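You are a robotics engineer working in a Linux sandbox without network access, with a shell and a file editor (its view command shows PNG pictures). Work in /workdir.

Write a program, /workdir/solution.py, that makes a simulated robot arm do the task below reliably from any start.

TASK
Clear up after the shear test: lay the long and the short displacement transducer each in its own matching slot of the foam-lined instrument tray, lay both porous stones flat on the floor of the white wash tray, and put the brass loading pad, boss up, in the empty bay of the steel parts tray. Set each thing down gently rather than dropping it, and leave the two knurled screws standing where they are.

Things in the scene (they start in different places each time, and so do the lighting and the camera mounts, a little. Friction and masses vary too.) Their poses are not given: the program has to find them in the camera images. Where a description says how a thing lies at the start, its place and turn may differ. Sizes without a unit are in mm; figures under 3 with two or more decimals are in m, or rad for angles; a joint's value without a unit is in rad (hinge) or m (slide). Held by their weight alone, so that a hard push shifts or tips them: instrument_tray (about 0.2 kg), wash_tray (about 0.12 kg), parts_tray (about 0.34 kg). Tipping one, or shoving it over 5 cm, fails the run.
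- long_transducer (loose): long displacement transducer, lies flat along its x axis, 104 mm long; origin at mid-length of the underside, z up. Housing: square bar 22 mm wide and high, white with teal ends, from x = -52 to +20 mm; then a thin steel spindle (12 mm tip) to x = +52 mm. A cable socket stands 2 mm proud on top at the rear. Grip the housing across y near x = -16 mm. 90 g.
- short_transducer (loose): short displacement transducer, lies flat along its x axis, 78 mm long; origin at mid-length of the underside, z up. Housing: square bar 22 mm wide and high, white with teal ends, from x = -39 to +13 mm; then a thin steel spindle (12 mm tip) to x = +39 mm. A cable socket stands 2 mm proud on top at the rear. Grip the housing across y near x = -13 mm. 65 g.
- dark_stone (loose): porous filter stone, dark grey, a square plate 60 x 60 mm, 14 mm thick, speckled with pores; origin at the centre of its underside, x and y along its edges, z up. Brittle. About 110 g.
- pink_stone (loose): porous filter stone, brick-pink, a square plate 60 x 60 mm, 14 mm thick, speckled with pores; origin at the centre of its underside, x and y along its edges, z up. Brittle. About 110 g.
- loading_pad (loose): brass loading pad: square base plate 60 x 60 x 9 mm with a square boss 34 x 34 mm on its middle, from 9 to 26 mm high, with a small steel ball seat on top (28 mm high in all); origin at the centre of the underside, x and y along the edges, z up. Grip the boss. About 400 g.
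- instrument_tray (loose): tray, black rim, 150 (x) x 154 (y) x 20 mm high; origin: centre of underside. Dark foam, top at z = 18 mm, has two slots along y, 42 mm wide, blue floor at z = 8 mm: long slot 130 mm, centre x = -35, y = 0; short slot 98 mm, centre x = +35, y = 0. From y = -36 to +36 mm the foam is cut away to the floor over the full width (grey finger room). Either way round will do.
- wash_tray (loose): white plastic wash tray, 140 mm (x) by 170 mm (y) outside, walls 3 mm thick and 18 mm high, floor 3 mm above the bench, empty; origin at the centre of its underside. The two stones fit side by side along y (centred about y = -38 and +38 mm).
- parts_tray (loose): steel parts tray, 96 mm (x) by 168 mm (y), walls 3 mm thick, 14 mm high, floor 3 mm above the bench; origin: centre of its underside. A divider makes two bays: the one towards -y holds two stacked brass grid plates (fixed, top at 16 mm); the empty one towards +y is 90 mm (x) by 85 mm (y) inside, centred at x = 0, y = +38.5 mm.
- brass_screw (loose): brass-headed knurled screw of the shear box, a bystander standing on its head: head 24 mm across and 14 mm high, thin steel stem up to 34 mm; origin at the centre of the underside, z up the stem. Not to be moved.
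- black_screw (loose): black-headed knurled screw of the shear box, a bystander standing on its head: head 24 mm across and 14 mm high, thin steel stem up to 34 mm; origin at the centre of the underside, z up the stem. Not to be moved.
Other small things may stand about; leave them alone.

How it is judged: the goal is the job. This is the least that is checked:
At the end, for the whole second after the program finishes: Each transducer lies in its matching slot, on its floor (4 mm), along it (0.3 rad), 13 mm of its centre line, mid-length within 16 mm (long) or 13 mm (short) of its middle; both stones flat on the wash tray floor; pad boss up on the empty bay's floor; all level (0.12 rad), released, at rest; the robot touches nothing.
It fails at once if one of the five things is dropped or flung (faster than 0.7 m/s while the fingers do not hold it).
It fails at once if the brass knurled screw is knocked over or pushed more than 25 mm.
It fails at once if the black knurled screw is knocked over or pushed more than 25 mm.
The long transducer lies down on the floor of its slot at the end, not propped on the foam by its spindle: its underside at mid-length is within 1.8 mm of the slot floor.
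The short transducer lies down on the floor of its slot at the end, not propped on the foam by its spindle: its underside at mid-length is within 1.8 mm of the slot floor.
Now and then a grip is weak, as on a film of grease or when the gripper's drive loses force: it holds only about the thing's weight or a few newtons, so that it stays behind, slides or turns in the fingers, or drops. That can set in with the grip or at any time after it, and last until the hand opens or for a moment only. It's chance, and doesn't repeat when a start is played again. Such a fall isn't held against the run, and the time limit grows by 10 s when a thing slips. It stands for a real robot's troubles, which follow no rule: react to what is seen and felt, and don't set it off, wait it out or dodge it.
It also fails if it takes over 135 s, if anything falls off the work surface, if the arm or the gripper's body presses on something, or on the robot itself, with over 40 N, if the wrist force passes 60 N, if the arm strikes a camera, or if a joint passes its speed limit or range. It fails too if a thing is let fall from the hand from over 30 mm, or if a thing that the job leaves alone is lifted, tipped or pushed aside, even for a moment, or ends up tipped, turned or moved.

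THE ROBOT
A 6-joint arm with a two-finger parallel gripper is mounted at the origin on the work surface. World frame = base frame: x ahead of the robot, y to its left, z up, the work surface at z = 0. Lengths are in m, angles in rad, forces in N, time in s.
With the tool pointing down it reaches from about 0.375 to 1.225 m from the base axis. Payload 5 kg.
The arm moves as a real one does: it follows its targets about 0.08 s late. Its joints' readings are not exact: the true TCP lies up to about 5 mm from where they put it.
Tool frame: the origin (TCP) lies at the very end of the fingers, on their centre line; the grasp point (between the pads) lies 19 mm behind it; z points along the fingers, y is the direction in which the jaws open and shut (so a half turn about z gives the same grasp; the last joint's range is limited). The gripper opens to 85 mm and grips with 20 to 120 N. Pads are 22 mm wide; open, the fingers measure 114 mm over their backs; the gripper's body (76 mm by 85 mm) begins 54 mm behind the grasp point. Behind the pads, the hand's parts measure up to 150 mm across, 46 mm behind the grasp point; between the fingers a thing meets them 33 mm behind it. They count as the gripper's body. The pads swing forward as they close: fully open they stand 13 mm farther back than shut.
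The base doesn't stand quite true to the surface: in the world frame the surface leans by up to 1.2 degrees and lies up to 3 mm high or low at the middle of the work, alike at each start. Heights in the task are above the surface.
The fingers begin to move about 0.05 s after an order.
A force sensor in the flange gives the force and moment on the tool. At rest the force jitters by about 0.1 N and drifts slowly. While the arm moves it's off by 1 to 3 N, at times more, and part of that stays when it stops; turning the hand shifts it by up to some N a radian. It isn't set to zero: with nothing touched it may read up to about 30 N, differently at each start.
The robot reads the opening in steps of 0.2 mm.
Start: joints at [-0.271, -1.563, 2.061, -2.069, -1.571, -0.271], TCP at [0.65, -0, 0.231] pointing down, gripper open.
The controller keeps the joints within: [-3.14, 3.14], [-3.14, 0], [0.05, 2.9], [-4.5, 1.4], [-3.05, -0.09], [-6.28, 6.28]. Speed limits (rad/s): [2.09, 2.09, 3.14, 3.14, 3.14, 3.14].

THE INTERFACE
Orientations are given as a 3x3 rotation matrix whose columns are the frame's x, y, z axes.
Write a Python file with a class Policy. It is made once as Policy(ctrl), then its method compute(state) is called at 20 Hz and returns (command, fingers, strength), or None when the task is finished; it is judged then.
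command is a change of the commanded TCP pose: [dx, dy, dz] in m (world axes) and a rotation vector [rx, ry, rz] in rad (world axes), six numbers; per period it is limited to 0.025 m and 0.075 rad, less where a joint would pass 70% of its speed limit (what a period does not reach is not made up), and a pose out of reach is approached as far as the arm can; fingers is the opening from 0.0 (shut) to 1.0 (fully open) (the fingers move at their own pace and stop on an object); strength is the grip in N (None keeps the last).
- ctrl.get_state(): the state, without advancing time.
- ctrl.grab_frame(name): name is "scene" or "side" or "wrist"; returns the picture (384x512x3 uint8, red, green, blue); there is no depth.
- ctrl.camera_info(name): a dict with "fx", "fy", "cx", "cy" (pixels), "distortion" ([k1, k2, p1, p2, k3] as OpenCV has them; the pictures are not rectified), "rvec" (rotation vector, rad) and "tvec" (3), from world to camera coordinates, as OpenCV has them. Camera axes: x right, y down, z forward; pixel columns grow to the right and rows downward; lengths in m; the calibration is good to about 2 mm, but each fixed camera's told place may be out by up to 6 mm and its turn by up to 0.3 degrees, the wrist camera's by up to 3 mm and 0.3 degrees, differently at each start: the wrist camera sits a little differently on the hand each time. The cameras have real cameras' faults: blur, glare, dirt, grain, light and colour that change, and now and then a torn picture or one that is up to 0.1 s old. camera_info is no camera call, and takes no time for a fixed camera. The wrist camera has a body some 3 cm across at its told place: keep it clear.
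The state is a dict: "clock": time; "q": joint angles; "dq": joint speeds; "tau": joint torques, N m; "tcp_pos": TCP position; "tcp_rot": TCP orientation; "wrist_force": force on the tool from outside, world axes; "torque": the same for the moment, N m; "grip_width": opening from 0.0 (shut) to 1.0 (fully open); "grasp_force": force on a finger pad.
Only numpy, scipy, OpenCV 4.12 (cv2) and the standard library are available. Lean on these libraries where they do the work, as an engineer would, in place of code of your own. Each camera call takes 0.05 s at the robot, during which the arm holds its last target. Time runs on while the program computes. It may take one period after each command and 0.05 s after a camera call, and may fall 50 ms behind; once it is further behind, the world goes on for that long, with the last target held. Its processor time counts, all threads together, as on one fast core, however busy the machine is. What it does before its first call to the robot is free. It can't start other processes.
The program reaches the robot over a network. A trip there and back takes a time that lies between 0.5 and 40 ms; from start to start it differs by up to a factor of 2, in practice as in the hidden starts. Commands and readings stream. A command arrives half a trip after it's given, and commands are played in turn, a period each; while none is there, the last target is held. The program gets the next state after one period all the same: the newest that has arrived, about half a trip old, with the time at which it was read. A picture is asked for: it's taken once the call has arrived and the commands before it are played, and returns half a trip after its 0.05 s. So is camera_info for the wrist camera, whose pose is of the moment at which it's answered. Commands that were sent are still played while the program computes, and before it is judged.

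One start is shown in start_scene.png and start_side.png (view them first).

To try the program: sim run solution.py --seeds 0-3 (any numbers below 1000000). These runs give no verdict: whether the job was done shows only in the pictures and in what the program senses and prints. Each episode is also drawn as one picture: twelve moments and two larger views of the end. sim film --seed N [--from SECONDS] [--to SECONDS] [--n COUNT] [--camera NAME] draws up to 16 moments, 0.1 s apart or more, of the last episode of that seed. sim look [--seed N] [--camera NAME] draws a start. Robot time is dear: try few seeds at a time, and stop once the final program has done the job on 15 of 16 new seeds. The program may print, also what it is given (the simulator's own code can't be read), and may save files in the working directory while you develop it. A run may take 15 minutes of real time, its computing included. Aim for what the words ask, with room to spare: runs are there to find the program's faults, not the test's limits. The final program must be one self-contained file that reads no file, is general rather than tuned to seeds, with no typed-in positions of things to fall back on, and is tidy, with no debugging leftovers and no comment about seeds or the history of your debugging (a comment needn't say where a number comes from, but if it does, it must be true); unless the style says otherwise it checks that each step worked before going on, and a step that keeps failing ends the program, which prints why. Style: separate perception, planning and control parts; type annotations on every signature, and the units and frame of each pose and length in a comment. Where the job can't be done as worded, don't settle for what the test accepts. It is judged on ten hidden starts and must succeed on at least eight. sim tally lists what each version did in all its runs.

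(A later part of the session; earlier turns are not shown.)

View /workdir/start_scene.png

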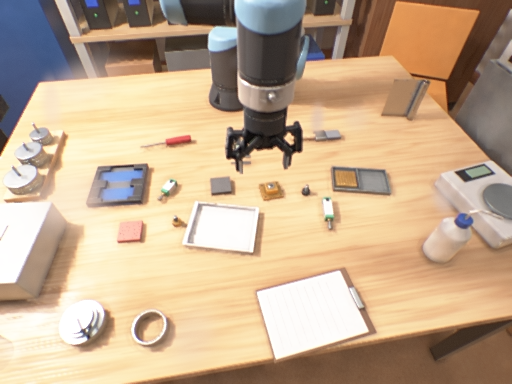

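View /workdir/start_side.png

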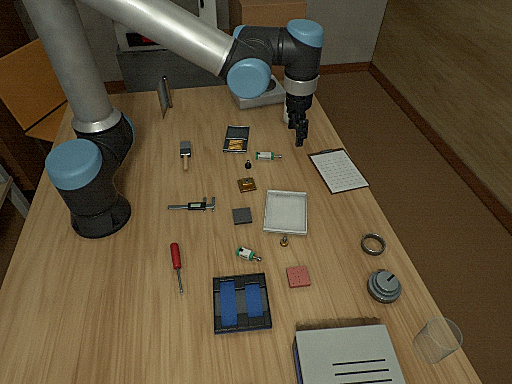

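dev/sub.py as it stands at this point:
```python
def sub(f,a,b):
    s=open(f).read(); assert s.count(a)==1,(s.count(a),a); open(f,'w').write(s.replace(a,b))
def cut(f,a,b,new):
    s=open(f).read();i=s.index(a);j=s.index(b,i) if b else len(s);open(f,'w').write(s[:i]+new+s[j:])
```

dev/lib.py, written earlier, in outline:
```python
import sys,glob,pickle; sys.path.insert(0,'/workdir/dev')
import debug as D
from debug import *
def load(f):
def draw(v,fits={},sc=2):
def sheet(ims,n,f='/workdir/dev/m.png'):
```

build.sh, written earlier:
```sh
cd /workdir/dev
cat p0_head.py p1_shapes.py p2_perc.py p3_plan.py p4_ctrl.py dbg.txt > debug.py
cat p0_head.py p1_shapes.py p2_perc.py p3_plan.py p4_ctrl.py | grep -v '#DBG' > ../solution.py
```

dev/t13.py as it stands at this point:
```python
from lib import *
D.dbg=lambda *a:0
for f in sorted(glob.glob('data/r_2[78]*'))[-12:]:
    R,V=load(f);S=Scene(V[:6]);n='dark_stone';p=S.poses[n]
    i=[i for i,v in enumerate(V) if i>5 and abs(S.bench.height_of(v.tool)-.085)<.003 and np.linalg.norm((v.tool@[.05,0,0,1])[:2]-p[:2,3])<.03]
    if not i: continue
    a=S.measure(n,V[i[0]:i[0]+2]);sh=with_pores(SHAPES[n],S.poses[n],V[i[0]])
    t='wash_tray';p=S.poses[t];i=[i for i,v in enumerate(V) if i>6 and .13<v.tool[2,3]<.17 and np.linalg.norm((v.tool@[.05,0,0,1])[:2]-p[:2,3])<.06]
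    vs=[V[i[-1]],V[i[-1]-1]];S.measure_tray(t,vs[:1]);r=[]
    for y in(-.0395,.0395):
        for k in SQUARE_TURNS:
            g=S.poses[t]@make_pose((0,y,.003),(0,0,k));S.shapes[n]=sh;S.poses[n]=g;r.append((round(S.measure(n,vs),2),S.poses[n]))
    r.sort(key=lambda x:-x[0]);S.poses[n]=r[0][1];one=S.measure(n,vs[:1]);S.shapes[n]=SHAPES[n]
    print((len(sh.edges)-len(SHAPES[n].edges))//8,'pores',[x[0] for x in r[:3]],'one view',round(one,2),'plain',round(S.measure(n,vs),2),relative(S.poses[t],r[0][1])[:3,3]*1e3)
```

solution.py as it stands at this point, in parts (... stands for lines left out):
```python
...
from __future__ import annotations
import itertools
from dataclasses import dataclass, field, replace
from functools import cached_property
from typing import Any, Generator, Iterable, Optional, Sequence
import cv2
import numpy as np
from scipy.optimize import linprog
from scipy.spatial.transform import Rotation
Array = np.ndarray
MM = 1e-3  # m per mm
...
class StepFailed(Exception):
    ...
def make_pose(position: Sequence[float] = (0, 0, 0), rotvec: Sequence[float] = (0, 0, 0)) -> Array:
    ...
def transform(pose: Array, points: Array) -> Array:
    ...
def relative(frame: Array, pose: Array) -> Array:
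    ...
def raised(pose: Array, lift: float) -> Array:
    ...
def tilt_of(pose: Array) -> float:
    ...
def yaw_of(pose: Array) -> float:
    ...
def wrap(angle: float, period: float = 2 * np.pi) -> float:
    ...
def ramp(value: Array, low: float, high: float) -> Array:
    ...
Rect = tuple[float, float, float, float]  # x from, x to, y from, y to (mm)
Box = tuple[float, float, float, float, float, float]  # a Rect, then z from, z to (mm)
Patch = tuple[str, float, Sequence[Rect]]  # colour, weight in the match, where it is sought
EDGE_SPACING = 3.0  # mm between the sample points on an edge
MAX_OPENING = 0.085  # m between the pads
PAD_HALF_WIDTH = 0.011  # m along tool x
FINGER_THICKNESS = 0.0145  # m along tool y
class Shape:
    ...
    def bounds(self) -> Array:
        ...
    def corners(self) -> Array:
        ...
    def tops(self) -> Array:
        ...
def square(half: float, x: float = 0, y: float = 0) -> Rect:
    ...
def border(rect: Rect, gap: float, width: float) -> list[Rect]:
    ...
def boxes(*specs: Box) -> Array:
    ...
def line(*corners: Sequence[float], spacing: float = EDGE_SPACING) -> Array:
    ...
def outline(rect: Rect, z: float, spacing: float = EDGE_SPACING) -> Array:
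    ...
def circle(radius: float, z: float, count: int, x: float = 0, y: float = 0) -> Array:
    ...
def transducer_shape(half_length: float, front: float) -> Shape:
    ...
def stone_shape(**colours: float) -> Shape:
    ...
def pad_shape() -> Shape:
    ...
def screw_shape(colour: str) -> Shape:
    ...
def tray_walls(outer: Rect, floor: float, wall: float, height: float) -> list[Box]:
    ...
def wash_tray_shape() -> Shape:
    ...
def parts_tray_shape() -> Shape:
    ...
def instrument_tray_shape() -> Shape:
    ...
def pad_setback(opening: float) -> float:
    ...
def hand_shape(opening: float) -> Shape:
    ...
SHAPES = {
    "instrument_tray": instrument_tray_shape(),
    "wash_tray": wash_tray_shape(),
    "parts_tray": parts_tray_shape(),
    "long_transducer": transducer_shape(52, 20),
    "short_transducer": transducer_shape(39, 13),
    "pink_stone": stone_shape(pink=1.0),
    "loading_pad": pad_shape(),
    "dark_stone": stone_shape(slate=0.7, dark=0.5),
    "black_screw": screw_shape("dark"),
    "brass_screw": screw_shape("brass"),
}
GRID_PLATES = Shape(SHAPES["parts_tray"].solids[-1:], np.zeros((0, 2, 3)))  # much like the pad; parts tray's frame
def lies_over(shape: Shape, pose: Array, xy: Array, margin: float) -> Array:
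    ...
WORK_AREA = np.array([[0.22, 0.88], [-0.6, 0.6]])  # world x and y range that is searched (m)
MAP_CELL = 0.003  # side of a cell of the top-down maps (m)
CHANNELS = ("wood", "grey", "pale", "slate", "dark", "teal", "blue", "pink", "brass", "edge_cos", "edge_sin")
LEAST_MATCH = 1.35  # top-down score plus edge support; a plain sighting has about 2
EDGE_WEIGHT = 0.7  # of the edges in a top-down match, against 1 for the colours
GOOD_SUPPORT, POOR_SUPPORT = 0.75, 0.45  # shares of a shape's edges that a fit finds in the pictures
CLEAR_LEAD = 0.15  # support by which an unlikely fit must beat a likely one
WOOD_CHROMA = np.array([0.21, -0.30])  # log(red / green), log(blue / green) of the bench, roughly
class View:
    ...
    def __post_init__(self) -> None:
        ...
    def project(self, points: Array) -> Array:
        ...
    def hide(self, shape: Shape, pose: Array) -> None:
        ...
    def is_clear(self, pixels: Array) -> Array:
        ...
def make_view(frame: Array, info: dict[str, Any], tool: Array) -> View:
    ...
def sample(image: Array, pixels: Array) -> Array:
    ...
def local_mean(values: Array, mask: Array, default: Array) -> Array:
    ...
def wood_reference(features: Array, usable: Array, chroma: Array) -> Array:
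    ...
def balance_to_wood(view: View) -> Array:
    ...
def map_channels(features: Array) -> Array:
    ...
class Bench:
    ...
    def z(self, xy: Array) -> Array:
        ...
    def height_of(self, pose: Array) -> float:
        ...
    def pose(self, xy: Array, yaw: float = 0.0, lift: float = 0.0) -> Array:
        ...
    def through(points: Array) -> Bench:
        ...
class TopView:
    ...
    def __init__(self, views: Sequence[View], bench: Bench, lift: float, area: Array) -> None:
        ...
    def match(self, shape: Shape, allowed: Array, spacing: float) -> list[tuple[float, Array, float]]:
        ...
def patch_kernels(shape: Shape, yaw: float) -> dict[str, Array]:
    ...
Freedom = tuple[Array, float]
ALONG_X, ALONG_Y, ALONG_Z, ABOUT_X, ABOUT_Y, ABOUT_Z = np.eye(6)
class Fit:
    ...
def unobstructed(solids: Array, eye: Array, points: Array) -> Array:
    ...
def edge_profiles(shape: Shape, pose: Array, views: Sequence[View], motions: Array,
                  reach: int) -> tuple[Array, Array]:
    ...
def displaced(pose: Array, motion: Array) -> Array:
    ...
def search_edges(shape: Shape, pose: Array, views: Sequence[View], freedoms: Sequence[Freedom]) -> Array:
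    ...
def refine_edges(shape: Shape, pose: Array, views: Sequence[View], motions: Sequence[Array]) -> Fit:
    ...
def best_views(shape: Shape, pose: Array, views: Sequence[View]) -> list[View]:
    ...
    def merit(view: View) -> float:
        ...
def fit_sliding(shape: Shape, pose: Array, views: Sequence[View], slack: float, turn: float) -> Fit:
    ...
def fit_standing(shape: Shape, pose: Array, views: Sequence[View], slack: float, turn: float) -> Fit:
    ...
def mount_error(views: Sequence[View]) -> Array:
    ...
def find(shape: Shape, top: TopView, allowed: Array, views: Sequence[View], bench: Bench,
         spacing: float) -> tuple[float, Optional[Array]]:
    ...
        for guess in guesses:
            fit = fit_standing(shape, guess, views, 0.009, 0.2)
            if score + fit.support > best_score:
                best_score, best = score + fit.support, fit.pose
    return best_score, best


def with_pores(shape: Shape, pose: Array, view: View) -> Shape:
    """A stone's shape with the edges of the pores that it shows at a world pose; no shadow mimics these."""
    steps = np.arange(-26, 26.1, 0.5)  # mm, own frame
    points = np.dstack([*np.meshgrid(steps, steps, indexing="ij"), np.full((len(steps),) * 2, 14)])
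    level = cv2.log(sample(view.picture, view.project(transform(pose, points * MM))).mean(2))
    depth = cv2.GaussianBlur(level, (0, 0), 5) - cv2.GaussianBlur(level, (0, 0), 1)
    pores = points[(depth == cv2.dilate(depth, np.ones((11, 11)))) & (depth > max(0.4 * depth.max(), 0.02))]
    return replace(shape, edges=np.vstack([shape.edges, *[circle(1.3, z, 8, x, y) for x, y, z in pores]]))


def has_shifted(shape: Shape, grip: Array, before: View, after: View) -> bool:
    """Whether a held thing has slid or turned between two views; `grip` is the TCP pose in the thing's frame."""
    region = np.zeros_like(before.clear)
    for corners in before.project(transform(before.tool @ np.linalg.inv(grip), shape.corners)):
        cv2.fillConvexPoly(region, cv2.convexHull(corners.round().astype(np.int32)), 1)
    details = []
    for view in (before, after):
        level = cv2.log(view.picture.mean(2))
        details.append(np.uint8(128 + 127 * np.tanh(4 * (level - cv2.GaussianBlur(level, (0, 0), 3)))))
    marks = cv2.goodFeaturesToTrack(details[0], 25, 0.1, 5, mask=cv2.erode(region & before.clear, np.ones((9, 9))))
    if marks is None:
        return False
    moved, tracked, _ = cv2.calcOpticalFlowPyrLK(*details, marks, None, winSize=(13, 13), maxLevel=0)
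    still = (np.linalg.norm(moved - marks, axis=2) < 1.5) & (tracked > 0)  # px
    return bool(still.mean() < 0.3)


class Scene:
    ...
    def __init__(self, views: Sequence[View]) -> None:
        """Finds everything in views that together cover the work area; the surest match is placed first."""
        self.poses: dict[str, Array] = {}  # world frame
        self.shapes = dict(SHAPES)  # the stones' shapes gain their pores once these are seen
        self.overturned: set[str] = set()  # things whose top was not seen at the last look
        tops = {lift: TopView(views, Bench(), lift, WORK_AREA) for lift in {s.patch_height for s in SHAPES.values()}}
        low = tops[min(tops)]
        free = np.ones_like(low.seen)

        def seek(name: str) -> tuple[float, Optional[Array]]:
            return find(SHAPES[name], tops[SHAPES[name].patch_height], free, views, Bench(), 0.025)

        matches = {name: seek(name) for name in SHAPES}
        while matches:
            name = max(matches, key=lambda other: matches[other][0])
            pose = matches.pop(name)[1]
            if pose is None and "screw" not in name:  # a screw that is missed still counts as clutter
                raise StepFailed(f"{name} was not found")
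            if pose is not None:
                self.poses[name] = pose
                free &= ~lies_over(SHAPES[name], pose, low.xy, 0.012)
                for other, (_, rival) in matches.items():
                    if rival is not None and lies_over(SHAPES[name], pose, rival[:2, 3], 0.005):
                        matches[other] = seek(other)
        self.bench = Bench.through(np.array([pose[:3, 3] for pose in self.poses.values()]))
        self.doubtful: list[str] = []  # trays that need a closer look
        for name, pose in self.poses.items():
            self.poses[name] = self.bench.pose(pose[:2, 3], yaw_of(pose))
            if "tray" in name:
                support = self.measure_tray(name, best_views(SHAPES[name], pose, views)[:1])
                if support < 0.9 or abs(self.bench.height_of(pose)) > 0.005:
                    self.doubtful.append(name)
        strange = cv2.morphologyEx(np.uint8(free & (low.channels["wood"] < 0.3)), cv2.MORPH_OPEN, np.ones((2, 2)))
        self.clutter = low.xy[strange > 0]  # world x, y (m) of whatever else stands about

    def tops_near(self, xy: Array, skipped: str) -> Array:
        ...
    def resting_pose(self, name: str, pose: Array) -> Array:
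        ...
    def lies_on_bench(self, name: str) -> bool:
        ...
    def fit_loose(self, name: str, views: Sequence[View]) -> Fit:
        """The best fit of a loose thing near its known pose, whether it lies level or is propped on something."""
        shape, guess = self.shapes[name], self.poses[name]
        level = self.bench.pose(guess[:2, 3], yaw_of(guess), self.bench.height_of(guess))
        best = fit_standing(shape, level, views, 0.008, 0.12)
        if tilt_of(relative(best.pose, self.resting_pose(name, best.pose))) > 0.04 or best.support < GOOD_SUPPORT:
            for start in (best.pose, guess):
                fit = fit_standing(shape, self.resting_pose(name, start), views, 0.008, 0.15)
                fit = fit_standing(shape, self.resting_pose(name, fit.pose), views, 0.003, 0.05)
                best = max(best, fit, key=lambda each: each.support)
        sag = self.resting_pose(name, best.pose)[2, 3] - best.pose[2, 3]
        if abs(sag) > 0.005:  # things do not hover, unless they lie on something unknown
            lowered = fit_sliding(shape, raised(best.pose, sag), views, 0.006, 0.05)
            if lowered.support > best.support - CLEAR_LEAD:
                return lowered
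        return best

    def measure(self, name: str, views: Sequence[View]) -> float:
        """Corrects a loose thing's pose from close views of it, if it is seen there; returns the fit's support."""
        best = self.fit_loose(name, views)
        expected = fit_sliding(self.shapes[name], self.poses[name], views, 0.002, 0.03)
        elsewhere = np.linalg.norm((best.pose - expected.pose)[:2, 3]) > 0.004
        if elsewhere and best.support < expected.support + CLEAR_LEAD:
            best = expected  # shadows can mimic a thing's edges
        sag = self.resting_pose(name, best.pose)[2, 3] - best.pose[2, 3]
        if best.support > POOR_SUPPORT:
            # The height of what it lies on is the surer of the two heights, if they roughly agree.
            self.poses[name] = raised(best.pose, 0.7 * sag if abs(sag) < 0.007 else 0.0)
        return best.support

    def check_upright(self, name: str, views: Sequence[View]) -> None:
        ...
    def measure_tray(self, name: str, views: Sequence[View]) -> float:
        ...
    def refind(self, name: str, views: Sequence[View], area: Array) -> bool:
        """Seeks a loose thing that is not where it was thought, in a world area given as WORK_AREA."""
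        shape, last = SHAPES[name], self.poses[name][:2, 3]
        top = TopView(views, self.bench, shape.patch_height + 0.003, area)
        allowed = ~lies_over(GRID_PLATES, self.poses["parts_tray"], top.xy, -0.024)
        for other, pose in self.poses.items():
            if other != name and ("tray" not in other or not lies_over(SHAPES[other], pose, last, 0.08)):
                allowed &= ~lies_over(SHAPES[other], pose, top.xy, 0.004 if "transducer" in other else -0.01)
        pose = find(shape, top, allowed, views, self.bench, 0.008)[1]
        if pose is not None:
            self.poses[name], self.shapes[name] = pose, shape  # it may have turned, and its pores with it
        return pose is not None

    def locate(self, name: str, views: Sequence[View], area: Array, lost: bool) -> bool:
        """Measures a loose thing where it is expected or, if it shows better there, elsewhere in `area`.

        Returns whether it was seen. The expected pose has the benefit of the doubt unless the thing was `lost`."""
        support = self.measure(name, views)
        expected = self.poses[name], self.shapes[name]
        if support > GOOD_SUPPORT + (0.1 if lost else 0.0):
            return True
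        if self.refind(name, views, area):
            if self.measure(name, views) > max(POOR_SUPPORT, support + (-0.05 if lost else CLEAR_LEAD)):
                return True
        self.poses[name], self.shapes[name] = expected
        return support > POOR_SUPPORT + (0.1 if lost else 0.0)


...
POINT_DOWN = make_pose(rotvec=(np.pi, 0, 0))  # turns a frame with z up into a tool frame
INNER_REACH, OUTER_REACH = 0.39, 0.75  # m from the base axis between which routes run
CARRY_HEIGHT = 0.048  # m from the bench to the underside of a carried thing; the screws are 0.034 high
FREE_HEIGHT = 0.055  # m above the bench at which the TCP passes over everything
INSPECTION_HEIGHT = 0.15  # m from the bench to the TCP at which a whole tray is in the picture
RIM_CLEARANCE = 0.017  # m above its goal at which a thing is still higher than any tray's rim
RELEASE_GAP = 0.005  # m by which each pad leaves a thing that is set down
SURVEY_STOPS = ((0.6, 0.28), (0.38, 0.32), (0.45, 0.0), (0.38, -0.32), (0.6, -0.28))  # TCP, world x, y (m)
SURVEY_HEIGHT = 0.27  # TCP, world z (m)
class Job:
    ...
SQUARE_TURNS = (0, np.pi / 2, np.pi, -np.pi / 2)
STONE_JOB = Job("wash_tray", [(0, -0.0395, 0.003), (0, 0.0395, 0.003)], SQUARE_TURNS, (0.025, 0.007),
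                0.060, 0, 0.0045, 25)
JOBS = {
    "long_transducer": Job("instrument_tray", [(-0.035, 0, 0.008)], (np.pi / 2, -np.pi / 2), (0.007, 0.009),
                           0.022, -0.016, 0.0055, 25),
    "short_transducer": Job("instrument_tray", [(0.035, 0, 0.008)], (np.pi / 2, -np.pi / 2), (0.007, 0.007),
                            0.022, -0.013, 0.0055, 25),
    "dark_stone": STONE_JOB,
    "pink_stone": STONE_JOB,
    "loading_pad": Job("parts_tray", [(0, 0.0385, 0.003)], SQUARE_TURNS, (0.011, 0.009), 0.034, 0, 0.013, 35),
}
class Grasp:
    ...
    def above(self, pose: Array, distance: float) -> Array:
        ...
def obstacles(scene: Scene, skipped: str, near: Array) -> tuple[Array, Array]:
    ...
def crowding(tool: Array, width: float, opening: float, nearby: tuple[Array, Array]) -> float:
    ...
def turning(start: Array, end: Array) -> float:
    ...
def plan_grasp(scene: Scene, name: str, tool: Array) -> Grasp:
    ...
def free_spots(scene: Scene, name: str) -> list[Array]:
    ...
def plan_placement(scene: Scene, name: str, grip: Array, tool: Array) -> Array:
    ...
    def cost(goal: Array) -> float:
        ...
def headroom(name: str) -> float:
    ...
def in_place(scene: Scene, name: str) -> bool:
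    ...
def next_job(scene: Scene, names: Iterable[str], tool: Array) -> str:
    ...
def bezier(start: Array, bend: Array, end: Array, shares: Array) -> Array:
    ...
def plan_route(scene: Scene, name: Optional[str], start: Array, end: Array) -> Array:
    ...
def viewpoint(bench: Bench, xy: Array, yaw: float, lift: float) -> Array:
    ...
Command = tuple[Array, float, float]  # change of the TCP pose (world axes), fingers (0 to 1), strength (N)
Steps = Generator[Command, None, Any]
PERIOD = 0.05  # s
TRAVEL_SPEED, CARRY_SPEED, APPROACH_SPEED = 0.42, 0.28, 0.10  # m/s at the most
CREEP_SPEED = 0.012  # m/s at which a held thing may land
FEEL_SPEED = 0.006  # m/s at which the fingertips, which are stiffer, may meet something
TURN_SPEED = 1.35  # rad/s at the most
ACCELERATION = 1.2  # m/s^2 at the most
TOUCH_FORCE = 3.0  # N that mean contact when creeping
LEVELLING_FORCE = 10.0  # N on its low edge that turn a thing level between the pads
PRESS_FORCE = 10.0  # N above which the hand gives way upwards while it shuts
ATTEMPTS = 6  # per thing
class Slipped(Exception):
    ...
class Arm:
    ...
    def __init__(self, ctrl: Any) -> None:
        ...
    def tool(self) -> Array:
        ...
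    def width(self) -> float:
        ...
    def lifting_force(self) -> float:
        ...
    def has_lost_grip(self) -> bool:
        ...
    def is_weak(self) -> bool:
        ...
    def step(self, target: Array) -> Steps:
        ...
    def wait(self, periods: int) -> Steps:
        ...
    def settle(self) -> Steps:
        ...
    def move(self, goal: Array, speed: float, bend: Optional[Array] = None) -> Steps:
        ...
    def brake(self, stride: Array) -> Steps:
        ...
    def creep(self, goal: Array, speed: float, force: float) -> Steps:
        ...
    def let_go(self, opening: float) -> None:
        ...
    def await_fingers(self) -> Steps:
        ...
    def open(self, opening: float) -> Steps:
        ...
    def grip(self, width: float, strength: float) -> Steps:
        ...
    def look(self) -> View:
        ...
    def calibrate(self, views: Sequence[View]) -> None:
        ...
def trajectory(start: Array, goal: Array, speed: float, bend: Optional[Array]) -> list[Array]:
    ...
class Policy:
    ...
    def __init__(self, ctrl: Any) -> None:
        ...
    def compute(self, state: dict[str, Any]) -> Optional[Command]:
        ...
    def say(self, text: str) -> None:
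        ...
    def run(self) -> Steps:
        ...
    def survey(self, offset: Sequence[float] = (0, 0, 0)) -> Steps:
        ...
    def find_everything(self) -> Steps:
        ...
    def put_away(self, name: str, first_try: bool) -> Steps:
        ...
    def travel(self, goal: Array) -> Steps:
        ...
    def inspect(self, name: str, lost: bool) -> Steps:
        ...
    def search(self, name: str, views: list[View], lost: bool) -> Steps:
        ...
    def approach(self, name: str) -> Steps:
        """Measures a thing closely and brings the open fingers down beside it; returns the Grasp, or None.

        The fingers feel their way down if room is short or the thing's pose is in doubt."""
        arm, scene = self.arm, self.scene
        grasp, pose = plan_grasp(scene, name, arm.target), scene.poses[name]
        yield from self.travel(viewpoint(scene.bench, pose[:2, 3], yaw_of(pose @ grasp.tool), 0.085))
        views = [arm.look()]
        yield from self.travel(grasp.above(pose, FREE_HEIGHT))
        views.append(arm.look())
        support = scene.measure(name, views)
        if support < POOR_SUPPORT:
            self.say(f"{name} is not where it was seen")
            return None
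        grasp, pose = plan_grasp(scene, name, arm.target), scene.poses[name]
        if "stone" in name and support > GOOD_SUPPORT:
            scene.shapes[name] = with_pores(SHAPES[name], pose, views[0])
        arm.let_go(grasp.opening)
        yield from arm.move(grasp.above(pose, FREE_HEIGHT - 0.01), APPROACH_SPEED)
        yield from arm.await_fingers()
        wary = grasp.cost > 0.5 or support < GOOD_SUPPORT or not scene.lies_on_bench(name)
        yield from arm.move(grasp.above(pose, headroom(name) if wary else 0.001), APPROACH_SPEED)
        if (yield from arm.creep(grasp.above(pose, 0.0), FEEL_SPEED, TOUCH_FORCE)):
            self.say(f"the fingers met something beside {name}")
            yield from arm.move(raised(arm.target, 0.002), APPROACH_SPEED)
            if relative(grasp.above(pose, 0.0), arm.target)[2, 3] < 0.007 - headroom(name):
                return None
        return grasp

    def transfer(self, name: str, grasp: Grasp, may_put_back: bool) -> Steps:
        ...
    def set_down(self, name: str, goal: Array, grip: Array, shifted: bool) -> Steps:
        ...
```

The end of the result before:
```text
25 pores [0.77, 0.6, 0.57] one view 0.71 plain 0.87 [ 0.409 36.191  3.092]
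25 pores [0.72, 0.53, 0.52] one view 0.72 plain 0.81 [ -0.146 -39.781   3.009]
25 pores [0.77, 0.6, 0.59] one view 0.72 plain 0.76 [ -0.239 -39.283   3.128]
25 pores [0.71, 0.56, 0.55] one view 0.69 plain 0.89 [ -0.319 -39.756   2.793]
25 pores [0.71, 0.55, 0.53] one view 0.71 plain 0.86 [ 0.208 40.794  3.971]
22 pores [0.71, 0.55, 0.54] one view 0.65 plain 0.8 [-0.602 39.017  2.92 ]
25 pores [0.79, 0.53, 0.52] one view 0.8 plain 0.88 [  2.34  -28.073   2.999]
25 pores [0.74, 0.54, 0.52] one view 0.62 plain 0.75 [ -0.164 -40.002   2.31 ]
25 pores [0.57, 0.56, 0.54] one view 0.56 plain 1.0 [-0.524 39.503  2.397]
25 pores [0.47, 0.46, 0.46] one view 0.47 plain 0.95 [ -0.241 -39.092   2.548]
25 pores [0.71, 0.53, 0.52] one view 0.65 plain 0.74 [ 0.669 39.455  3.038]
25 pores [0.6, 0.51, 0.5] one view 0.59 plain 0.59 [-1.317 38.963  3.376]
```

```bash
cd /workdir/dev; python3 - <<'E'
from sub import *
f='p2_perc.py'
cut(f,"def with_pores(","def has_shifted(","")
sub(f,"        self.shapes = dict(SHAPES)  # the stones' shapes gain their pores once these are seen\n","")
sub(f,"shape, guess = self.shapes[name], self.poses[name]","shape, guess = SHAPES[name], self.poses[name]")
sub(f,"expected = fit_sliding(self.shapes[name],","expected = fit_sliding(SHAPES[name],")
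sub(f,"self.poses[name], self.shapes[name] = pose, shape  # it may have turned, and its pores with it","self.poses[name] = pose")
sub(f,"expected = self.poses[name], self.shapes[name]\n","expected = self.poses[name]\n")
sub(f,"self.poses[name], self.shapes[name] = expected\n","self.poses[name] = expected\n")
sub(f,"return support > POOR_SUPPORT + (0.1 if lost else 0.0)","return support > POOR_SUPPORT + (0.1 if lost else -0.1)")
sub('p4_ctrl.py',"""        if "stone" in name and support > GOOD_SUPPORT:
            scene.shapes[name] = with_pores(SHAPES[name], pose, views[0])
""","")
E
sh build.sh; cd ..; cat > dev/t13.py <<'E'
from lib import *
D.dbg=lambda *a:0
for f in sorted(glob.glob('data/r_2[78]*'))[-14:]:
    R,V=load(f);S=Scene(V[:6]);n='dark_stone'
    t='wash_tray';p=S.poses[t];i=[i for i,v in enumerate(V) if i>7 and V[i-1].w<.075 and .13<v.tool[2,3]<.17 and np.linalg.norm((v.tool@[.05,0,0,1])[:2]-p[:2,3])<.06]
    vs=[V[i[0]],V[i[0]-1]];S.measure_tray(t,vs[:1]);r=[]
    for y in(-.0395,.0395):
        S.poses[n]=S.poses[t]@make_pose((0,y,.003));r.append(round(S.measure(n,vs),2))
    print(sorted(r),end=' ')
E
OMP_NUM_THREADS=1 python3 dev/t13.py; echo; sed -n '1,/^class Scene/p' solution.py
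```

```text
[0.23, 0.91] [0.0, 0.9] [0.28, 0.97] [0.06, 0.83] [0.0, 0.39] [0.0, 0.65] [0.0, 0.85] [0.07, 0.98] [0.14, 0.73] [0.16, 0.69] [0.17, 0.68] [0.0, 0.6] [0.14, 0.97] [0.08, 0.89] 
"""Clear up after the shear test: put two transducers, two stones and a pad into their trays.

The file has four parts: the shapes of things, perception, planning and control.

Lengths are in m, angles in rad, forces in N and times in s, unless a comment says mm or px.
A pose is a 4x4 matrix from a body's own frame to the world frame, unless a comment names
another frame. A thing's own frame has its origin in the middle of its underside, z up.
"""
from __future__ import annotations

import itertools
from dataclasses import dataclass, field, replace
from functools import cached_property
from typing import Any, Generator, Iterable, Optional, Sequence

import cv2
import numpy as np
from scipy.optimize import linprog
from scipy.spatial.transform import Rotation

Array = np.ndarray
MM = 1e-3  # m per mm

cv2.setNumThreads(1)


class StepFailed(Exception):
    """A step did not work and cannot be mended; the message says why."""


def make_pose(position: Sequence[float] = (0, 0, 0), rotvec: Sequence[float] = (0, 0, 0)) -> Array:
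    """Pose from a position (m) and a rotation vector (rad), both in the parent frame."""
    pose = np.eye(4)
    pose[:3, :3] = cv2.Rodrigues(np.asarray(rotvec, float))[0]
    pose[:3, 3] = position
    return pose


def transform(pose: Array, points: Array) -> Array:
    """Points (..., 3; m) from a pose's own frame to its parent frame."""
    return points @ pose[:3, :3].T + pose[:3, 3]


def relative(frame: Array, pose: Array) -> Array:
    """A world pose, expressed in the frame of another world pose."""
    return np.linalg.inv(frame) @ pose


def raised(pose: Array, lift: float) -> Array:
    """A pose moved by `lift` (m) along the z axis of its parent frame."""
    return make_pose((0, 0, lift)) @ pose


def tilt_of(pose: Array) -> float:
    """Angle (rad) between a pose's z axis and that of its parent frame."""
    return float(np.arccos(np.clip(pose[2, 2], -1, 1)))


def yaw_of(pose: Array) -> float:
    """Heading (rad) of a pose's x axis about the z axis of its parent frame."""
    return float(np.arctan2(pose[1, 0], pose[0, 0]))


def wrap(angle: float, period: float = 2 * np.pi) -> float:
    """The angle (rad) nearest to zero that differs from the given one by whole periods."""
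    return (angle + period / 2) % period - period / 2


def ramp(value: Array, low: float, high: float) -> Array:
    """Soft threshold: 0 at `low`, 1 at `high`."""
    return np.clip((value - low) * (1 / (high - low)), 0, 1)


# ======================================================================================
# Shapes. The figures in this part are written in mm, in the thing's own frame.
# ======================================================================================

Rect = tuple[float, float, float, float]  # x from, x to, y from, y to (mm)
Box = tuple[float, float, float, float, float, float]  # a Rect, then z from, z to (mm)
Patch = tuple[str, float, Sequence[Rect]]  # colour, weight in the match, where it is sought

EDGE_SPACING = 3.0  # mm between the sample points on an edge
MAX_OPENING = 0.085  # m between the pads
PAD_HALF_WIDTH = 0.011  # m along tool x
FINGER_THICKNESS = 0.0145  # m along tool y


@dataclass(eq=False)
class Shape:
    """What a thing fills, which edges it shows and how it is coloured from above."""

    solids: Array  # (n, 3, 2): the x, y and z range of each box; m, own frame
    edges: Array  # (n, 2, 3): point (m) and unit direction of each edge sample; own frame
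    patches: Sequence[Patch] = ()
    patch_height: float = 0.011  # m above the underside at which the patches lie, roughly
    symmetry: float = 2 * np.pi  # smallest turn about z that leaves it alike (rad)
    top_mark: Optional[Array] = None  # as `edges`: a feature that shows only when it is right side up

    @property
    def bounds(self) -> Array:
        """(3, 2): the x, y and z range of the whole shape; m, own frame."""
        return np.stack([self.solids[:, :, 0].min(0), self.solids[:, :, 1].max(0)], 1)

    @cached_property
    def corners(self) -> Array:
        """(n, 8, 3): the corners of each box; m, own frame."""
        return np.array([list(itertools.product(*solid)) for solid in self.solids])

    @cached_property
    def tops(self) -> Array:
        """(n, 3): points all over the boxes' top faces; m, own frame."""
        return np.array([(x, y, z1) for (x0, x1), (y0, y1), (_, z1) in self.solids
                         for x in np.linspace(x0, x1, int((x1 - x0) / 0.004) + 2)
                         for y in np.linspace(y0, y1, int((y1 - y0) / 0.004) + 2)])


def square(half: float, x: float = 0, y: float = 0) -> Rect:
    """A square from its half width and its centre (mm)."""
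    return x - half, x + half, y - half, y + half


def border(rect: Rect, gap: float, width: float) -> list[Rect]:
    """Four strips of a given width (mm) that surround a rectangle at a given gap (mm)."""
    x0, x1, y0, y1 = rect[0] - gap, rect[1] + gap, rect[2] - gap, rect[3] + gap
    return [(x0 - width, x0, y0 - width, y1 + width), (x1, x1 + width, y0 - width, y1 + width),
            (x0, x1, y0 - width, y0), (x0, x1, y1, y1 + width)]


def boxes(*specs: Box) -> Array:
    """Boxes given in mm, as `Shape.solids`."""
    return np.array(specs, float).reshape(-1, 3, 2) * MM


def line(*corners: Sequence[float], spacing: float = EDGE_SPACING) -> Array:
    """Edge samples, as `Shape.edges`, along a chain of corners (mm)."""
    samples = []
    for start, end in zip(np.array(corners[:-1], float), np.array(corners[1:], float)):
        length = np.linalg.norm(end - start)
        count = max(1, round(length / spacing))
        samples += [((start + (end - start) * (i + 0.5) / count) * MM, (end - start) / length)
                    for i in range(count)]
    return np.array(samples)


def outline(rect: Rect, z: float, spacing: float = EDGE_SPACING) -> Array:
    """Edge samples round a level rectangle at height z (mm)."""
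    x0, x1, y0, y1 = rect
    return line((x0, y0, z), (x1, y0, z), (x1, y1, z), (x0, y1, z), (x0, y0, z), spacing=spacing)


def circle(radius: float, z: float, count: int, x: float = 0, y: float = 0) -> Array:
    """Edge samples round a level circle (mm)."""
    angles = np.linspace(0, 2 * np.pi, count + 1)
    return line(*[(x + radius * np.cos(a), y + radius * np.sin(a), z) for a in angles], spacing=radius * 7)


def transducer_shape(half_length: float, front: float) -> Shape:
    """A transducer whose housing runs from -half_length to `front` along x (mm)."""
    rear = -half_length
    housing, socket = (rear, front, -11, 11), (rear + 5, rear + 17, -5, 5)
    top = (rear + 0.3, front - 0.3, -10.7, 10.7)  # inside the rounded edges
    tip, rod = (half_length - 9, half_length, -6, 6), (front + 5, half_length - 9, -3, 3)
    caps = [(rear, rear + 8, -11, 11), (front - 10, front, -11, 11)]
    body = (rear + 17, front - 11, -9, 9)
    return Shape(
        boxes((*housing, 0, 22), (*rod, 8, 14), (*tip, 5, 17)),
        np.vstack([outline(top, 22, 2), outline(housing, 0), outline(socket, 24, 2), outline(tip, 11, 2),
                   line((front - 10, -11, 22), (front - 10, 11, 22), spacing=1.5),
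                   *[line((rod[0], y, 11), (rod[1], y, 11), spacing=2) for y in rod[2:]]]),
        [("teal", 0.35, caps[:1]), ("teal", 0.35, caps[1:]), ("grey", 0.2, [body]), ("teal", -0.3, [body]),
         ("wood", -0.1, [tip, rod]), ("teal", -0.3, border(housing, 5, 6))],
        patch_height=0.019, top_mark=outline(socket, 24, 1))


def stone_shape(**colours: float) -> Shape:
    """A porous stone, from the colour classes that set it off and their weights."""
    plate = square(30)
    patches = [("wood", -0.2, [plate]), ("brass", -0.4, [plate])]
    for colour, weight in colours.items():
        patches += [(colour, weight, [plate]), (colour, -weight, border(plate, 3, 9))]
    return Shape(boxes((*plate, 0, 14)), np.vstack([outline(square(29.5), 14, 2), outline(square(29.7), 0)]),
                 patches, symmetry=np.pi / 2)


def pad_shape() -> Shape:
    """The loading pad: plate with four holes, boss and ball seat."""
    plate, boss, rim = square(30), square(17), border(square(12), 0, 18)
    holes = [circle(2.5, 9, 6, x, y) for x in (-23, 23) for y in (-23, 23)]
    return Shape(
        boxes((*plate, 0, 9), (*boss, 9, 26)),
        np.vstack([outline(square(29.5), 9), outline(plate, 0), outline(square(16.5), 26), outline(boss, 9),
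                   circle(9, 28, 24), circle(4, 28, 12), *holes]),
        [("brass", 0.7, rim), ("grey", -0.5, rim), ("grey", 0.5, [square(7)]), ("brass", -0.2, [square(7)]),
         ("brass", -0.6, border(plate, 3, 9))],
        patch_height=0.019, symmetry=np.pi / 2, top_mark=circle(4, 28, 24))


def screw_shape(colour: str) -> Shape:
    """A knurled screw that stands on its head, which is of a given colour class."""
    return Shape(boxes((*square(12), 0, 14), (*square(4), 14, 34)),
                 np.vstack([circle(12, 14, 24), circle(12, 0, 12), circle(4, 34, 12)]),
                 [(colour, 0.4, [square(10)]), ("wood", -0.6, [square(10)]), ("wood", 0.6, border(square(12), 6, 8))],
                 symmetry=0)


def tray_walls(outer: Rect, floor: float, wall: float, height: float) -> list[Box]:
    """Floor and walls of a tray, from their thicknesses and the walls' height (mm)."""
    return [(*outer, 0, floor)] + [(*strip, 0, height) for strip in border(outer, -wall, wall)]


def wash_tray_shape() -> Shape:
    """The white wash tray, which has a lip at each end."""
    outer, inner, top = (-70, 70, -85, 85), (-67, 67, -82, 82), (-70, 70, -90, 90)
    return Shape(
        boxes(*tray_walls(outer, 3, 3, 18), (-70, 70, -90, -85, 16, 18), (-70, 70, 85, 90, 16, 18)),
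        np.vstack([outline(top, 18, 4), outline(inner, 18, 5), outline(outer, 0, 8)]),
        [("grey", 0.6, [top]), ("pale", 0.4, [top]), ("grey", -1, border(top, 4, 12))], symmetry=np.pi)


def parts_tray_shape() -> Shape:
    """The steel parts tray with its divider and grid plates."""
    outer, bay, other_bay, plates = (-48, 48, -84, 84), (-45, 45, -4, 81), (-45, 45, -81, -7), square(30, 0, -44)
    return Shape(
        boxes(*tray_walls(outer, 3, 3, 14), (-45, 45, -7, -4, 0, 14), (*plates, 0, 16)),
        np.vstack([outline(outer, 14, 4), outline(bay, 14, 5), outline(other_bay, 14, 5), outline(outer, 0, 8),
                   outline(plates, 16, 4)]),
        [("grey", 0.35, [bay]), ("brass", 0.35, [plates]), ("grey", 0.3, border(outer, -9, 9)),
         ("grey", -0.6, border(outer, 4, 12))])


def instrument_tray_shape() -> Shape:
    """The foam-lined instrument tray with its two blue slots."""
    outer, slots = (-75, 75, -77, 77), [(-56, -14, -65, 65), (14, 56, -49, 49)]
    foam = [(x0, x1, y0, 74) for x0, x1, y0 in
            [(-72, -56, 36), (-56, -14, 65), (-14, 14, 36), (14, 56, 49), (56, 72, 36)]]
    foam += [(x0, x1, -y1, -y0) for x0, x1, y0, y1 in foam]
    return Shape(
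        boxes(*tray_walls(outer, 8, 5, 20), *[(*block, 0, 18) for block in foam]),
        np.vstack([outline(outer, 20, 4), outline(outer, 0, 6), *[outline(slot, 8, 4) for slot in slots]]),
        [("blue", 0.7, slots), ("blue", -1, foam), ("dark", 0.3, foam), ("dark", -0.3, border(outer, 4, 12))])


def pad_setback(opening: float) -> float:
    """How far (m) the fingertips stand behind the TCP at a given opening (m); they swing on an arc."""
    link, offset = 0.057, 0.0054
    return float(link - np.sqrt(link ** 2 - (opening / 2 - offset) ** 2))


def hand_shape(opening: float) -> Shape:
    """The hand in the tool frame at a given opening (m): padded solids, and the fingertips' edges."""
    y, z = opening / 2 / MM, -pad_setback(opening) / MM
    solids, edges = [(-30, 16, -44, 44, -78, -73)], []
    for side in (-1, 1):
        solids += [(-12, 12, *sorted((side * (y + 1.5), side * (y + 15))), z - 45, z + 1),
                   (-15, 15, *sorted((side * (y + 1.5), side * (y + 34))), z - 70, z - 40),
                   (-17, 17, *sorted((side * max(y - 10, 8), side * (y + 10))), z - 70, z - 60)]
        face = side * (y + 0.6)  # the pads stand a little farther apart than the opening reads
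        edges += [line((11, side * (y + 7), z), (11, face, z), spacing=0.5),
                  line((10, face, z), (-11, face, z), (-11, face, z - 25), spacing=1.5)]
    return Shape(boxes(*solids), np.vstack(edges))


SHAPES = {
    "instrument_tray": instrument_tray_shape(),
    "wash_tray": wash_tray_shape(),
    "parts_tray": parts_tray_shape(),
    "long_transducer": transducer_shape(52, 20),
    "short_transducer": transducer_shape(39, 13),
    "pink_stone": stone_shape(pink=1.0),
    "loading_pad": pad_shape(),
    "dark_stone": stone_shape(slate=0.7, dark=0.5),
    "black_screw": screw_shape("dark"),
    "brass_screw": screw_shape("brass"),
}
GRID_PLATES = Shape(SHAPES["parts_tray"].solids[-1:], np.zeros((0, 2, 3)))  # much like the pad; parts tray's frame


def lies_over(shape: Shape, pose: Array, xy: Array, margin: float) -> Array:
    """Whether world x, y (m) are within the outline, grown by `margin` (m), of a shape at a world pose."""
    local = (xy - pose[:2, 3]) @ pose[:2, :2]
    low, high = shape.bounds[:2].T
    return ((local > low - margin) & (local < high + margin)).all(-1)


# ======================================================================================
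# Perception
# ======================================================================================

WORK_AREA = np.array([[0.22, 0.88], [-0.6, 0.6]])  # world x and y range that is searched (m)
MAP_CELL = 0.003  # side of a cell of the top-down maps (m)
CHANNELS = ("wood", "grey", "pale", "slate", "dark", "teal", "blue", "pink", "brass", "edge_cos", "edge_sin")
LEAST_MATCH = 1.35  # top-down score plus edge support; a plain sighting has about 2
EDGE_WEIGHT = 0.7  # of the edges in a top-down match, against 1 for the colours
GOOD_SUPPORT, POOR_SUPPORT = 0.75, 0.45  # shares of a shape's edges that a fit finds in the pictures
CLEAR_LEAD = 0.15  # support by which an unlikely fit must beat a likely one
WOOD_CHROMA = np.array([0.21, -0.30])  # log(red / green), log(blue / green) of the bench, roughly


@dataclass(eq=False)
class View:
    """One undistorted wrist picture."""

    picture: Array  # (rows, columns, 3): red, green and blue, slightly smoothed
    burnt: Array  # true where the picture is overexposed
    matrix: Array  # 3x3 pinhole matrix (px)
    camera: Array  # camera pose, world frame
    tool: Array  # TCP pose, world frame
    clear: Array = field(init=False)  # 1 where nothing of the robot hides the scene

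    def __post_init__(self) -> None:
        self.clear = np.zeros(self.picture.shape[:2], np.uint8)
        self.clear[4:-4, 4:-4] = 1

    def project(self, points: Array) -> Array:
        """Column and row (px) of world points (m)."""
< truncated lines 317-386 >
...ine and sine of twice the
    direction across an edge, times the edge's strength (0 to 1)."""
    red, blue, light = cv2.split(features)
    is_blue = ramp(blue, 0.38, 0.56) * ramp(-red, 0.25, 0.4)
    teal = ramp(-red, 0.26, 0.42) * ramp(blue, 0.42, 0.28)
    pink = ramp(0.83 * red + 0.55 * blue, 0.11, 0.2) * ramp(red, 0.02, 0.1) * ramp(light, -1.7, -1.2)
    brass = ramp(-blue - red, 0.05, 0.17) * ramp(red, -0.3, -0.2)
    plain = 1 - np.maximum.reduce([is_blue, teal, pink, brass])
    grey = plain * ramp(0.83 * blue - 0.55 * red, 0.12, 0.24)
    dark = plain * np.maximum(grey * ramp(light, -0.2, -0.6), ramp(light, -1.2, -1.6))
    wood = np.clip(plain - np.maximum(grey, dark), 0, 1)
    pale, slate = grey * ramp(light, -0.3, 0.0), grey * ramp(light, 0.3, 0.0)
    gx, gy = (cv2.Sobel(features * np.float32((2, 2, 1)), -1, 1 - k, k, scale=1 / 8) for k in (1, 0))
    xx, xy, yy = (np.einsum("ijk,ijk->ij", *pair) for pair in ((gx, gx), (gx, gy), (gy, gy)))
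    energy = xx + yy + 0.07 ** 2
    return np.stack([wood, grey, pale, slate, dark, teal, is_blue, pink, brass, (xx - yy) / energy, 2 * xy / energy])


@dataclass
class Bench:
    """The work surface: z = height + slope . (x, y), in the world frame (m)."""

    height: float = 0.0
    slope: Array = field(default_factory=lambda: np.zeros(2))

    def z(self, xy: Array) -> Array:
        """World z (m) of the surface at world x, y (m)."""
        return self.height + xy @ self.slope

    def height_of(self, pose: Array) -> float:
        """How far (m) a world pose is above the surface."""
        return float(pose[2, 3] - self.z(pose[:2, 3]))

    def pose(self, xy: Array, yaw: float = 0.0, lift: float = 0.0) -> Array:
        """World pose that lies parallel to the surface, `lift` (m) above it at world x, y (m)."""
        lean = (self.slope[1], -self.slope[0], 0)
        return make_pose((*xy, self.z(xy) + lift), lean) @ make_pose(rotvec=(0, 0, yaw))

    @staticmethod
    def through(points: Array) -> Bench:
        """The plane through world points (m) that are on the surface; outliers count little."""
        design, weights = np.c_[np.ones(len(points)), points[:, :2]], np.ones(len(points))
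        for _ in range(6):
            terms = np.linalg.lstsq(design * weights[:, None], points[:, 2] * weights, rcond=None)[0]
            weights = 1 / np.hypot(1, (design @ terms - points[:, 2]) / 0.001)
        return Bench(terms[0], terms[1:])


class TopView:
    """Colour classes and edges as seen from straight above, merged from several views."""

    def __init__(self, views: Sequence[View], bench: Bench, lift: float, area: Array) -> None:
        """`lift` (m above the bench) is the height that is in focus; `area` is as WORK_AREA."""
        axes = [np.arange(low, high, MAP_CELL) for low, high in area]
        self.xy = np.stack(np.meshgrid(*axes, indexing="ij"), -1)  # world x, y of each cell (m)
        points = np.dstack([self.xy, bench.z(self.xy) + lift])
        total = np.zeros((len(CHANNELS), *points.shape[:2]), np.float32)
        total[CHANNELS.index("wood")] = weights = np.full(points.shape[:2], 1e-6, np.float32)
        for view in views:
            pixels, rays = view.project(points), view.camera[:3, 3] - points
            steepness = rays[..., 2] ** 2 / np.einsum("ijk,ijk->ij", rays, rays)
            weight = np.float32(sample(view.clear, pixels) * steepness ** 5)
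            total += weight * map_channels(sample(balance_to_wood(view), pixels))
            weights += weight
        self.seen = cv2.erode(np.uint8(weights > 1e-4), np.ones((11, 11))) > 0
        self.channels = dict(zip(CHANNELS, total / weights))

    def match(self, shape: Shape, allowed: Array, spacing: float) -> list[tuple[float, Array, float]]:
        """A shape's best places among the allowed cells, `spacing` (m) apart: score, world x, y (m), yaw (rad)."""
        yaws = np.arange(0, max(shape.symmetry - 1e-6, 1e-6), np.pi / 18)
        scores = np.array([sum(cv2.filter2D(self.channels[colour], -1, kernel, borderType=cv2.BORDER_CONSTANT)
                               for colour, kernel in patch_kernels(shape, yaw).items()) for yaw in yaws])
        best, found = np.where(allowed & self.seen, scores.max(0), -1.0), []
        for _ in range(12):
            cell = np.unravel_index(best.argmax(), best.shape)
            found.append((float(best[cell]), self.xy[cell], float(yaws[scores[(slice(None), *cell)].argmax()])))
            best[np.linalg.norm(self.xy - self.xy[cell], axis=2) < spacing] = -1
        return found


def patch_kernels(shape: Shape, yaw: float) -> dict[str, Array]:
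    """For each channel, the filter that scores a shape turned by `yaw` (rad) on a TopView."""
    reach = max(np.hypot(max(map(abs, r[:2])), max(map(abs, r[2:]))) for _, _, rects in shape.patches for r in rects)
    cell = MAP_CELL / MM
    steps = np.arange(-int(reach / cell) - 1, int(reach / cell) + 2, dtype=np.float32) * cell
    x = steps[:, None] * np.cos(yaw) + steps * np.sin(yaw)  # mm, own frame
    y = steps * np.cos(yaw) - steps[:, None] * np.sin(yaw)
    kernels: dict[str, Array] = {}
    for colour, weight, rects in shape.patches:
        area = sum(ramp(np.minimum(np.minimum(x - x0, x1 - x), np.minimum(y - y0, y1 - y)), -cell / 2, cell / 2)
                   for x0, x1, y0, y1 in rects)
        kernels[colour] = kernels.get(colour, 0) + np.float32(weight * area / area.sum())
    tops = shape.edges[shape.edges[:, 0, 2] > 0] @ make_pose(rotvec=(0, 0, yaw))[:3, :3].T
    rows, columns = (np.exp(-0.5 * ((steps[:, None] - tops[:, 0, k] / MM) / (0.6 * cell)) ** 2) for k in (0, 1))
    across = 2 * np.arctan2(tops[:, 1, 0], -tops[:, 1, 1])
    for channel, part in (("edge_cos", np.cos(across)), ("edge_sin", np.sin(across))):
        kernels[channel] = np.float32(EDGE_WEIGHT * (rows * part) @ columns.T / (rows @ columns.T).sum())
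    return kernels


# ---- Fitting a shape's edges ---------------------------------------------------------

# A freedom is a way in which a pose may move: a shift and a turn (6 numbers, own frame), and how
# far (m or rad) it is searched to either side.
Freedom = tuple[Array, float]
ALONG_X, ALONG_Y, ALONG_Z, ABOUT_X, ABOUT_Y, ABOUT_Z = np.eye(6)


@dataclass
class Fit:
    """A pose found in pictures."""

    pose: Array  # world frame
    support: float  # 0 to 1: how well the visible edges lie on edges in the pictures


def unobstructed(solids: Array, eye: Array, points: Array) -> Array:
    """Whether each point can be seen from `eye` past the solids (all in one frame, m)."""
    shrunk = solids + np.array([0.3, -0.3]) * MM
    crossings = (shrunk - points[:, None, :, None]) / (eye - points + 1e-12)[:, None, :, None]
    enter, leave = crossings.min(3).max(2), crossings.max(3).min(2)
    return ~((enter < leave) & (leave > 0)).any(1)


def edge_profiles(shape: Shape, pose: Array, views: Sequence[View], motions: Array,
                  reach: int) -> tuple[Array, Array]:
    """Edge strength (0 to 1) across each visible edge sample, from -reach to +reach px in half pixels,
    and how fast (px per m or rad) each sample moves across its edge with each motion."""
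    profiles, rates = [np.zeros((0, 4 * reach + 1), np.float32)], [np.zeros((0, len(motions)))]
    offsets = np.arange(-2 * reach - 1, 2 * reach + 2) / 2
    for view in views:
        eye = relative(pose, view.camera)[:3, 3]
        edges = shape.edges[view.is_clear(view.project(transform(pose, shape.edges[:, 0])))]
        points, directions = edges[unobstructed(shape.solids, eye, edges[:, 0])].transpose(1, 0, 2)
        if len(points) == 0:
            continue
        velocities = motions[:, None, :3] + np.cross(motions[:, None, 3:], points)
        pixels = view.project(transform(pose, points))
        moved = (view.project(transform(pose, points + 1e-5 * np.vstack([[directions], velocities]))) - pixels) / 1e-5
        along = moved[0] / np.linalg.norm(moved[0], axis=1, keepdims=True)
        across = along[:, ::-1] * (1, -1)
        track = pixels[:, None] + offsets[:, None] * across[:, None]
        values = sum(sample(view.picture, track + shift * along[:, None]) for shift in (-1.2, 0, 1.2)) / 3
        step = (values[:, 2:] - values[:, :-2]) / cv2.blur(values[:, 1:-1], (25, 1))
        brightness = step.mean(2)
        strength = np.sqrt(brightness ** 2 + 6 * ((step - brightness[..., None]) ** 2).sum(2))
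        profiles.append(strength / (strength + 0.12))
        rates.append(np.einsum("knc,nc->nk", moved[1:], across))
    return np.vstack(profiles), np.vstack(rates)


def displaced(pose: Array, motion: Array) -> Array:
    """A pose after a small shift and turn (6 numbers; m and rad, own frame)."""
    return pose @ make_pose(motion[:3], motion[3:])


def search_edges(shape: Shape, pose: Array, views: Sequence[View], freedoms: Sequence[Freedom]) -> Array:
    """The world pose, on a grid over the freedoms, whose edges best meet the pictures' edges."""
    reach = 30
    motions = np.array([motion for motion, _ in freedoms])
    profiles, rates = edge_profiles(shape, pose, views, motions, reach)
    if len(profiles) < 10:
        return pose
    thin = 1 + len(profiles) // 300
    profiles, rates = cv2.blur(profiles[::thin], (3, 1)), np.float32(rates[::thin])
    spans = np.array([span for _, span in freedoms])
    counts = np.clip(np.ceil(spans * np.percentile(np.abs(rates), 90, axis=0) / 1.5), 1, 12).astype(int)
    grid = np.stack(np.meshgrid(*[np.linspace(-s, s, 2 * n + 1) for s, n in zip(spans, counts)]), -1)
    grid = grid.reshape(-1, len(spans))
    index = np.clip(2 * (rates @ np.float32(grid.T) + reach) + 0.5, 0, 4 * reach).astype(np.intp)
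    return displaced(pose, grid[np.take_along_axis(profiles, index, 1).sum(0).argmax()] @ motions)


def refine_edges(shape: Shape, pose: Array, views: Sequence[View], motions: Sequence[Array]) -> Fit:
    """Pulls a nearly right world pose onto the pictures' edges, by weighted least squares."""
    reach, basis = 5, np.array(motions)
    offsets = np.arange(-2 * reach, 2 * reach + 1) / 2  # px
    damping = np.diag(np.where(basis[:, :3].any(1), 1 / 0.004, 1 / 0.1) ** 2)
    for widths in ((1.5,) * 5, (1.0,) * 6):
        profiles, rates = edge_profiles(shape, pose, views, basis, reach)
        if len(profiles) < 10:
            return Fit(pose, 0.0)
        amounts = np.zeros(len(basis))
        for width in widths:
            residuals = offsets - (rates @ amounts)[:, None]
            pull = profiles ** 4 * np.exp(-0.5 * (residuals / width) ** 2)
            weights = pull.sum(1) / (pull.sum(1) + 0.1)
            errors = (pull * residuals).sum(1) / (pull.sum(1) + 1e-9)
            amounts += 1.5 * np.linalg.solve((rates.T * weights) @ rates + damping, rates.T @ (weights * errors))
        pose = displaced(pose, amounts @ basis)
    on_edge = np.where(np.abs(residuals) < 0.8, profiles, 0).max(1)
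    return Fit(pose, float(ramp(on_edge, 0.25, 0.55).mean()))


def best_views(shape: Shape, pose: Array, views: Sequence[View]) -> list[View]:
    """The few views that show most of a shape at a world pose from most nearly above, the best first."""
    def merit(view: View) -> float:
        ray = view.camera[:3, 3] - pose[:3, 3]
        return view.is_clear(view.project(transform(pose, shape.edges[:, 0]))).mean() * ray[2] / np.linalg.norm(ray)

    ranked = sorted(views, key=merit, reverse=True)
    return ranked[:1] + [view for view in ranked[1:3] if merit(view) > 0.5]


def fit_sliding(shape: Shape, pose: Array, views: Sequence[View], slack: float, turn: float) -> Fit:
    """Fits a thing that keeps its height and tilt, within `slack` (m) and `turn` (rad) of a world pose."""
    pose = search_edges(shape, pose, views, [(ALONG_X, slack), (ALONG_Y, slack), (ABOUT_Z, turn)])
    return refine_edges(shape, pose, views, [ALONG_X, ALONG_Y, ABOUT_Z])


def fit_standing(shape: Shape, pose: Array, views: Sequence[View], slack: float, turn: float) -> Fit:
    """As `fit_sliding`, but the height is found too.

    The best view fixes the line of sight; all good views together fix the distance along it."""
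    views = best_views(shape, pose, views)
    pose = fit_sliding(shape, pose, views[:1], slack, turn).pose
    if len(views) > 1:
        sight = relative(pose, views[0].camera)[:3, 3]
        pose = search_edges(shape, pose, views, [(np.r_[sight / sight[2], 0, 0, 0], 0.015)])
    return refine_edges(shape, pose, views, [ALONG_X, ALONG_Y, ALONG_Z, ABOUT_Z])


def mount_error(views: Sequence[View]) -> Array:
    """The camera's true place minus its told place (m, tool frame), from the open fingertips."""
    first = views[0]
    blend = replace(first, picture=np.mean([view.picture for view in views], axis=0))
    tips = Shape(boxes((0, 1, 0, 1, 500, 501)), hand_shape(MAX_OPENING).edges)
    pose = search_edges(tips, first.tool, [blend], [(ALONG_X, 0.005), (ALONG_Y, 0.005), (ALONG_Z, 0.003)])
    fit = refine_edges(tips, pose, [blend], [ALONG_X, ALONG_Y, ALONG_Z])
    return -relative(first.tool, fit.pose)[:3, 3] if fit.support > 0.5 else np.zeros(3)


def find(shape: Shape, top: TopView, allowed: Array, views: Sequence[View], bench: Bench,
         spacing: float) -> tuple[float, Optional[Array]]:
    """Score and world pose of a shape's best match, of candidates `spacing` (m) apart; no pose if all are poor."""
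    best_score, best = LEAST_MATCH, None
    for score, xy, yaw in top.match(shape, allowed, spacing):
        if score + 0.95 < best_score:
            break
        guesses = [bench.pose(xy, yaw)]
        if shape.symmetry > np.pi:  # also try it end for end, about the middle of its first solid
            guesses.append(guesses[0] @ make_pose((2 * shape.solids[0, 0].mean(), 0, 0), (0, 0, np.pi)))
        for guess in guesses:
            fit = fit_standing(shape, guess, views, 0.009, 0.2)
            if score + fit.support > best_score:
                best_score, best = score + fit.support, fit.pose
    return best_score, best


def has_shifted(shape: Shape, grip: Array, before: View, after: View) -> bool:
    """Whether a held thing has slid or turned between two views; `grip` is the TCP pose in the thing's frame."""
    region = np.zeros_like(before.clear)
    for corners in before.project(transform(before.tool @ np.linalg.inv(grip), shape.corners)):
        cv2.fillConvexPoly(region, cv2.convexHull(corners.round().astype(np.int32)), 1)
    details = []
    for view in (before, after):
        level = cv2.log(view.picture.mean(2))
        details.append(np.uint8(128 + 127 * np.tanh(4 * (level - cv2.GaussianBlur(level, (0, 0), 3)))))
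    marks = cv2.goodFeaturesToTrack(details[0], 25, 0.1, 5, mask=cv2.erode(region & before.clear, np.ones((9, 9))))
    if marks is None:
        return False
    moved, tracked, _ = cv2.calcOpticalFlowPyrLK(*details, marks, None, winSize=(13, 13), maxLevel=0)
    still = (np.linalg.norm(moved - marks, axis=2) < 1.5) & (tracked > 0)  # px
    return bool(still.mean() < 0.3)


class Scene:
```

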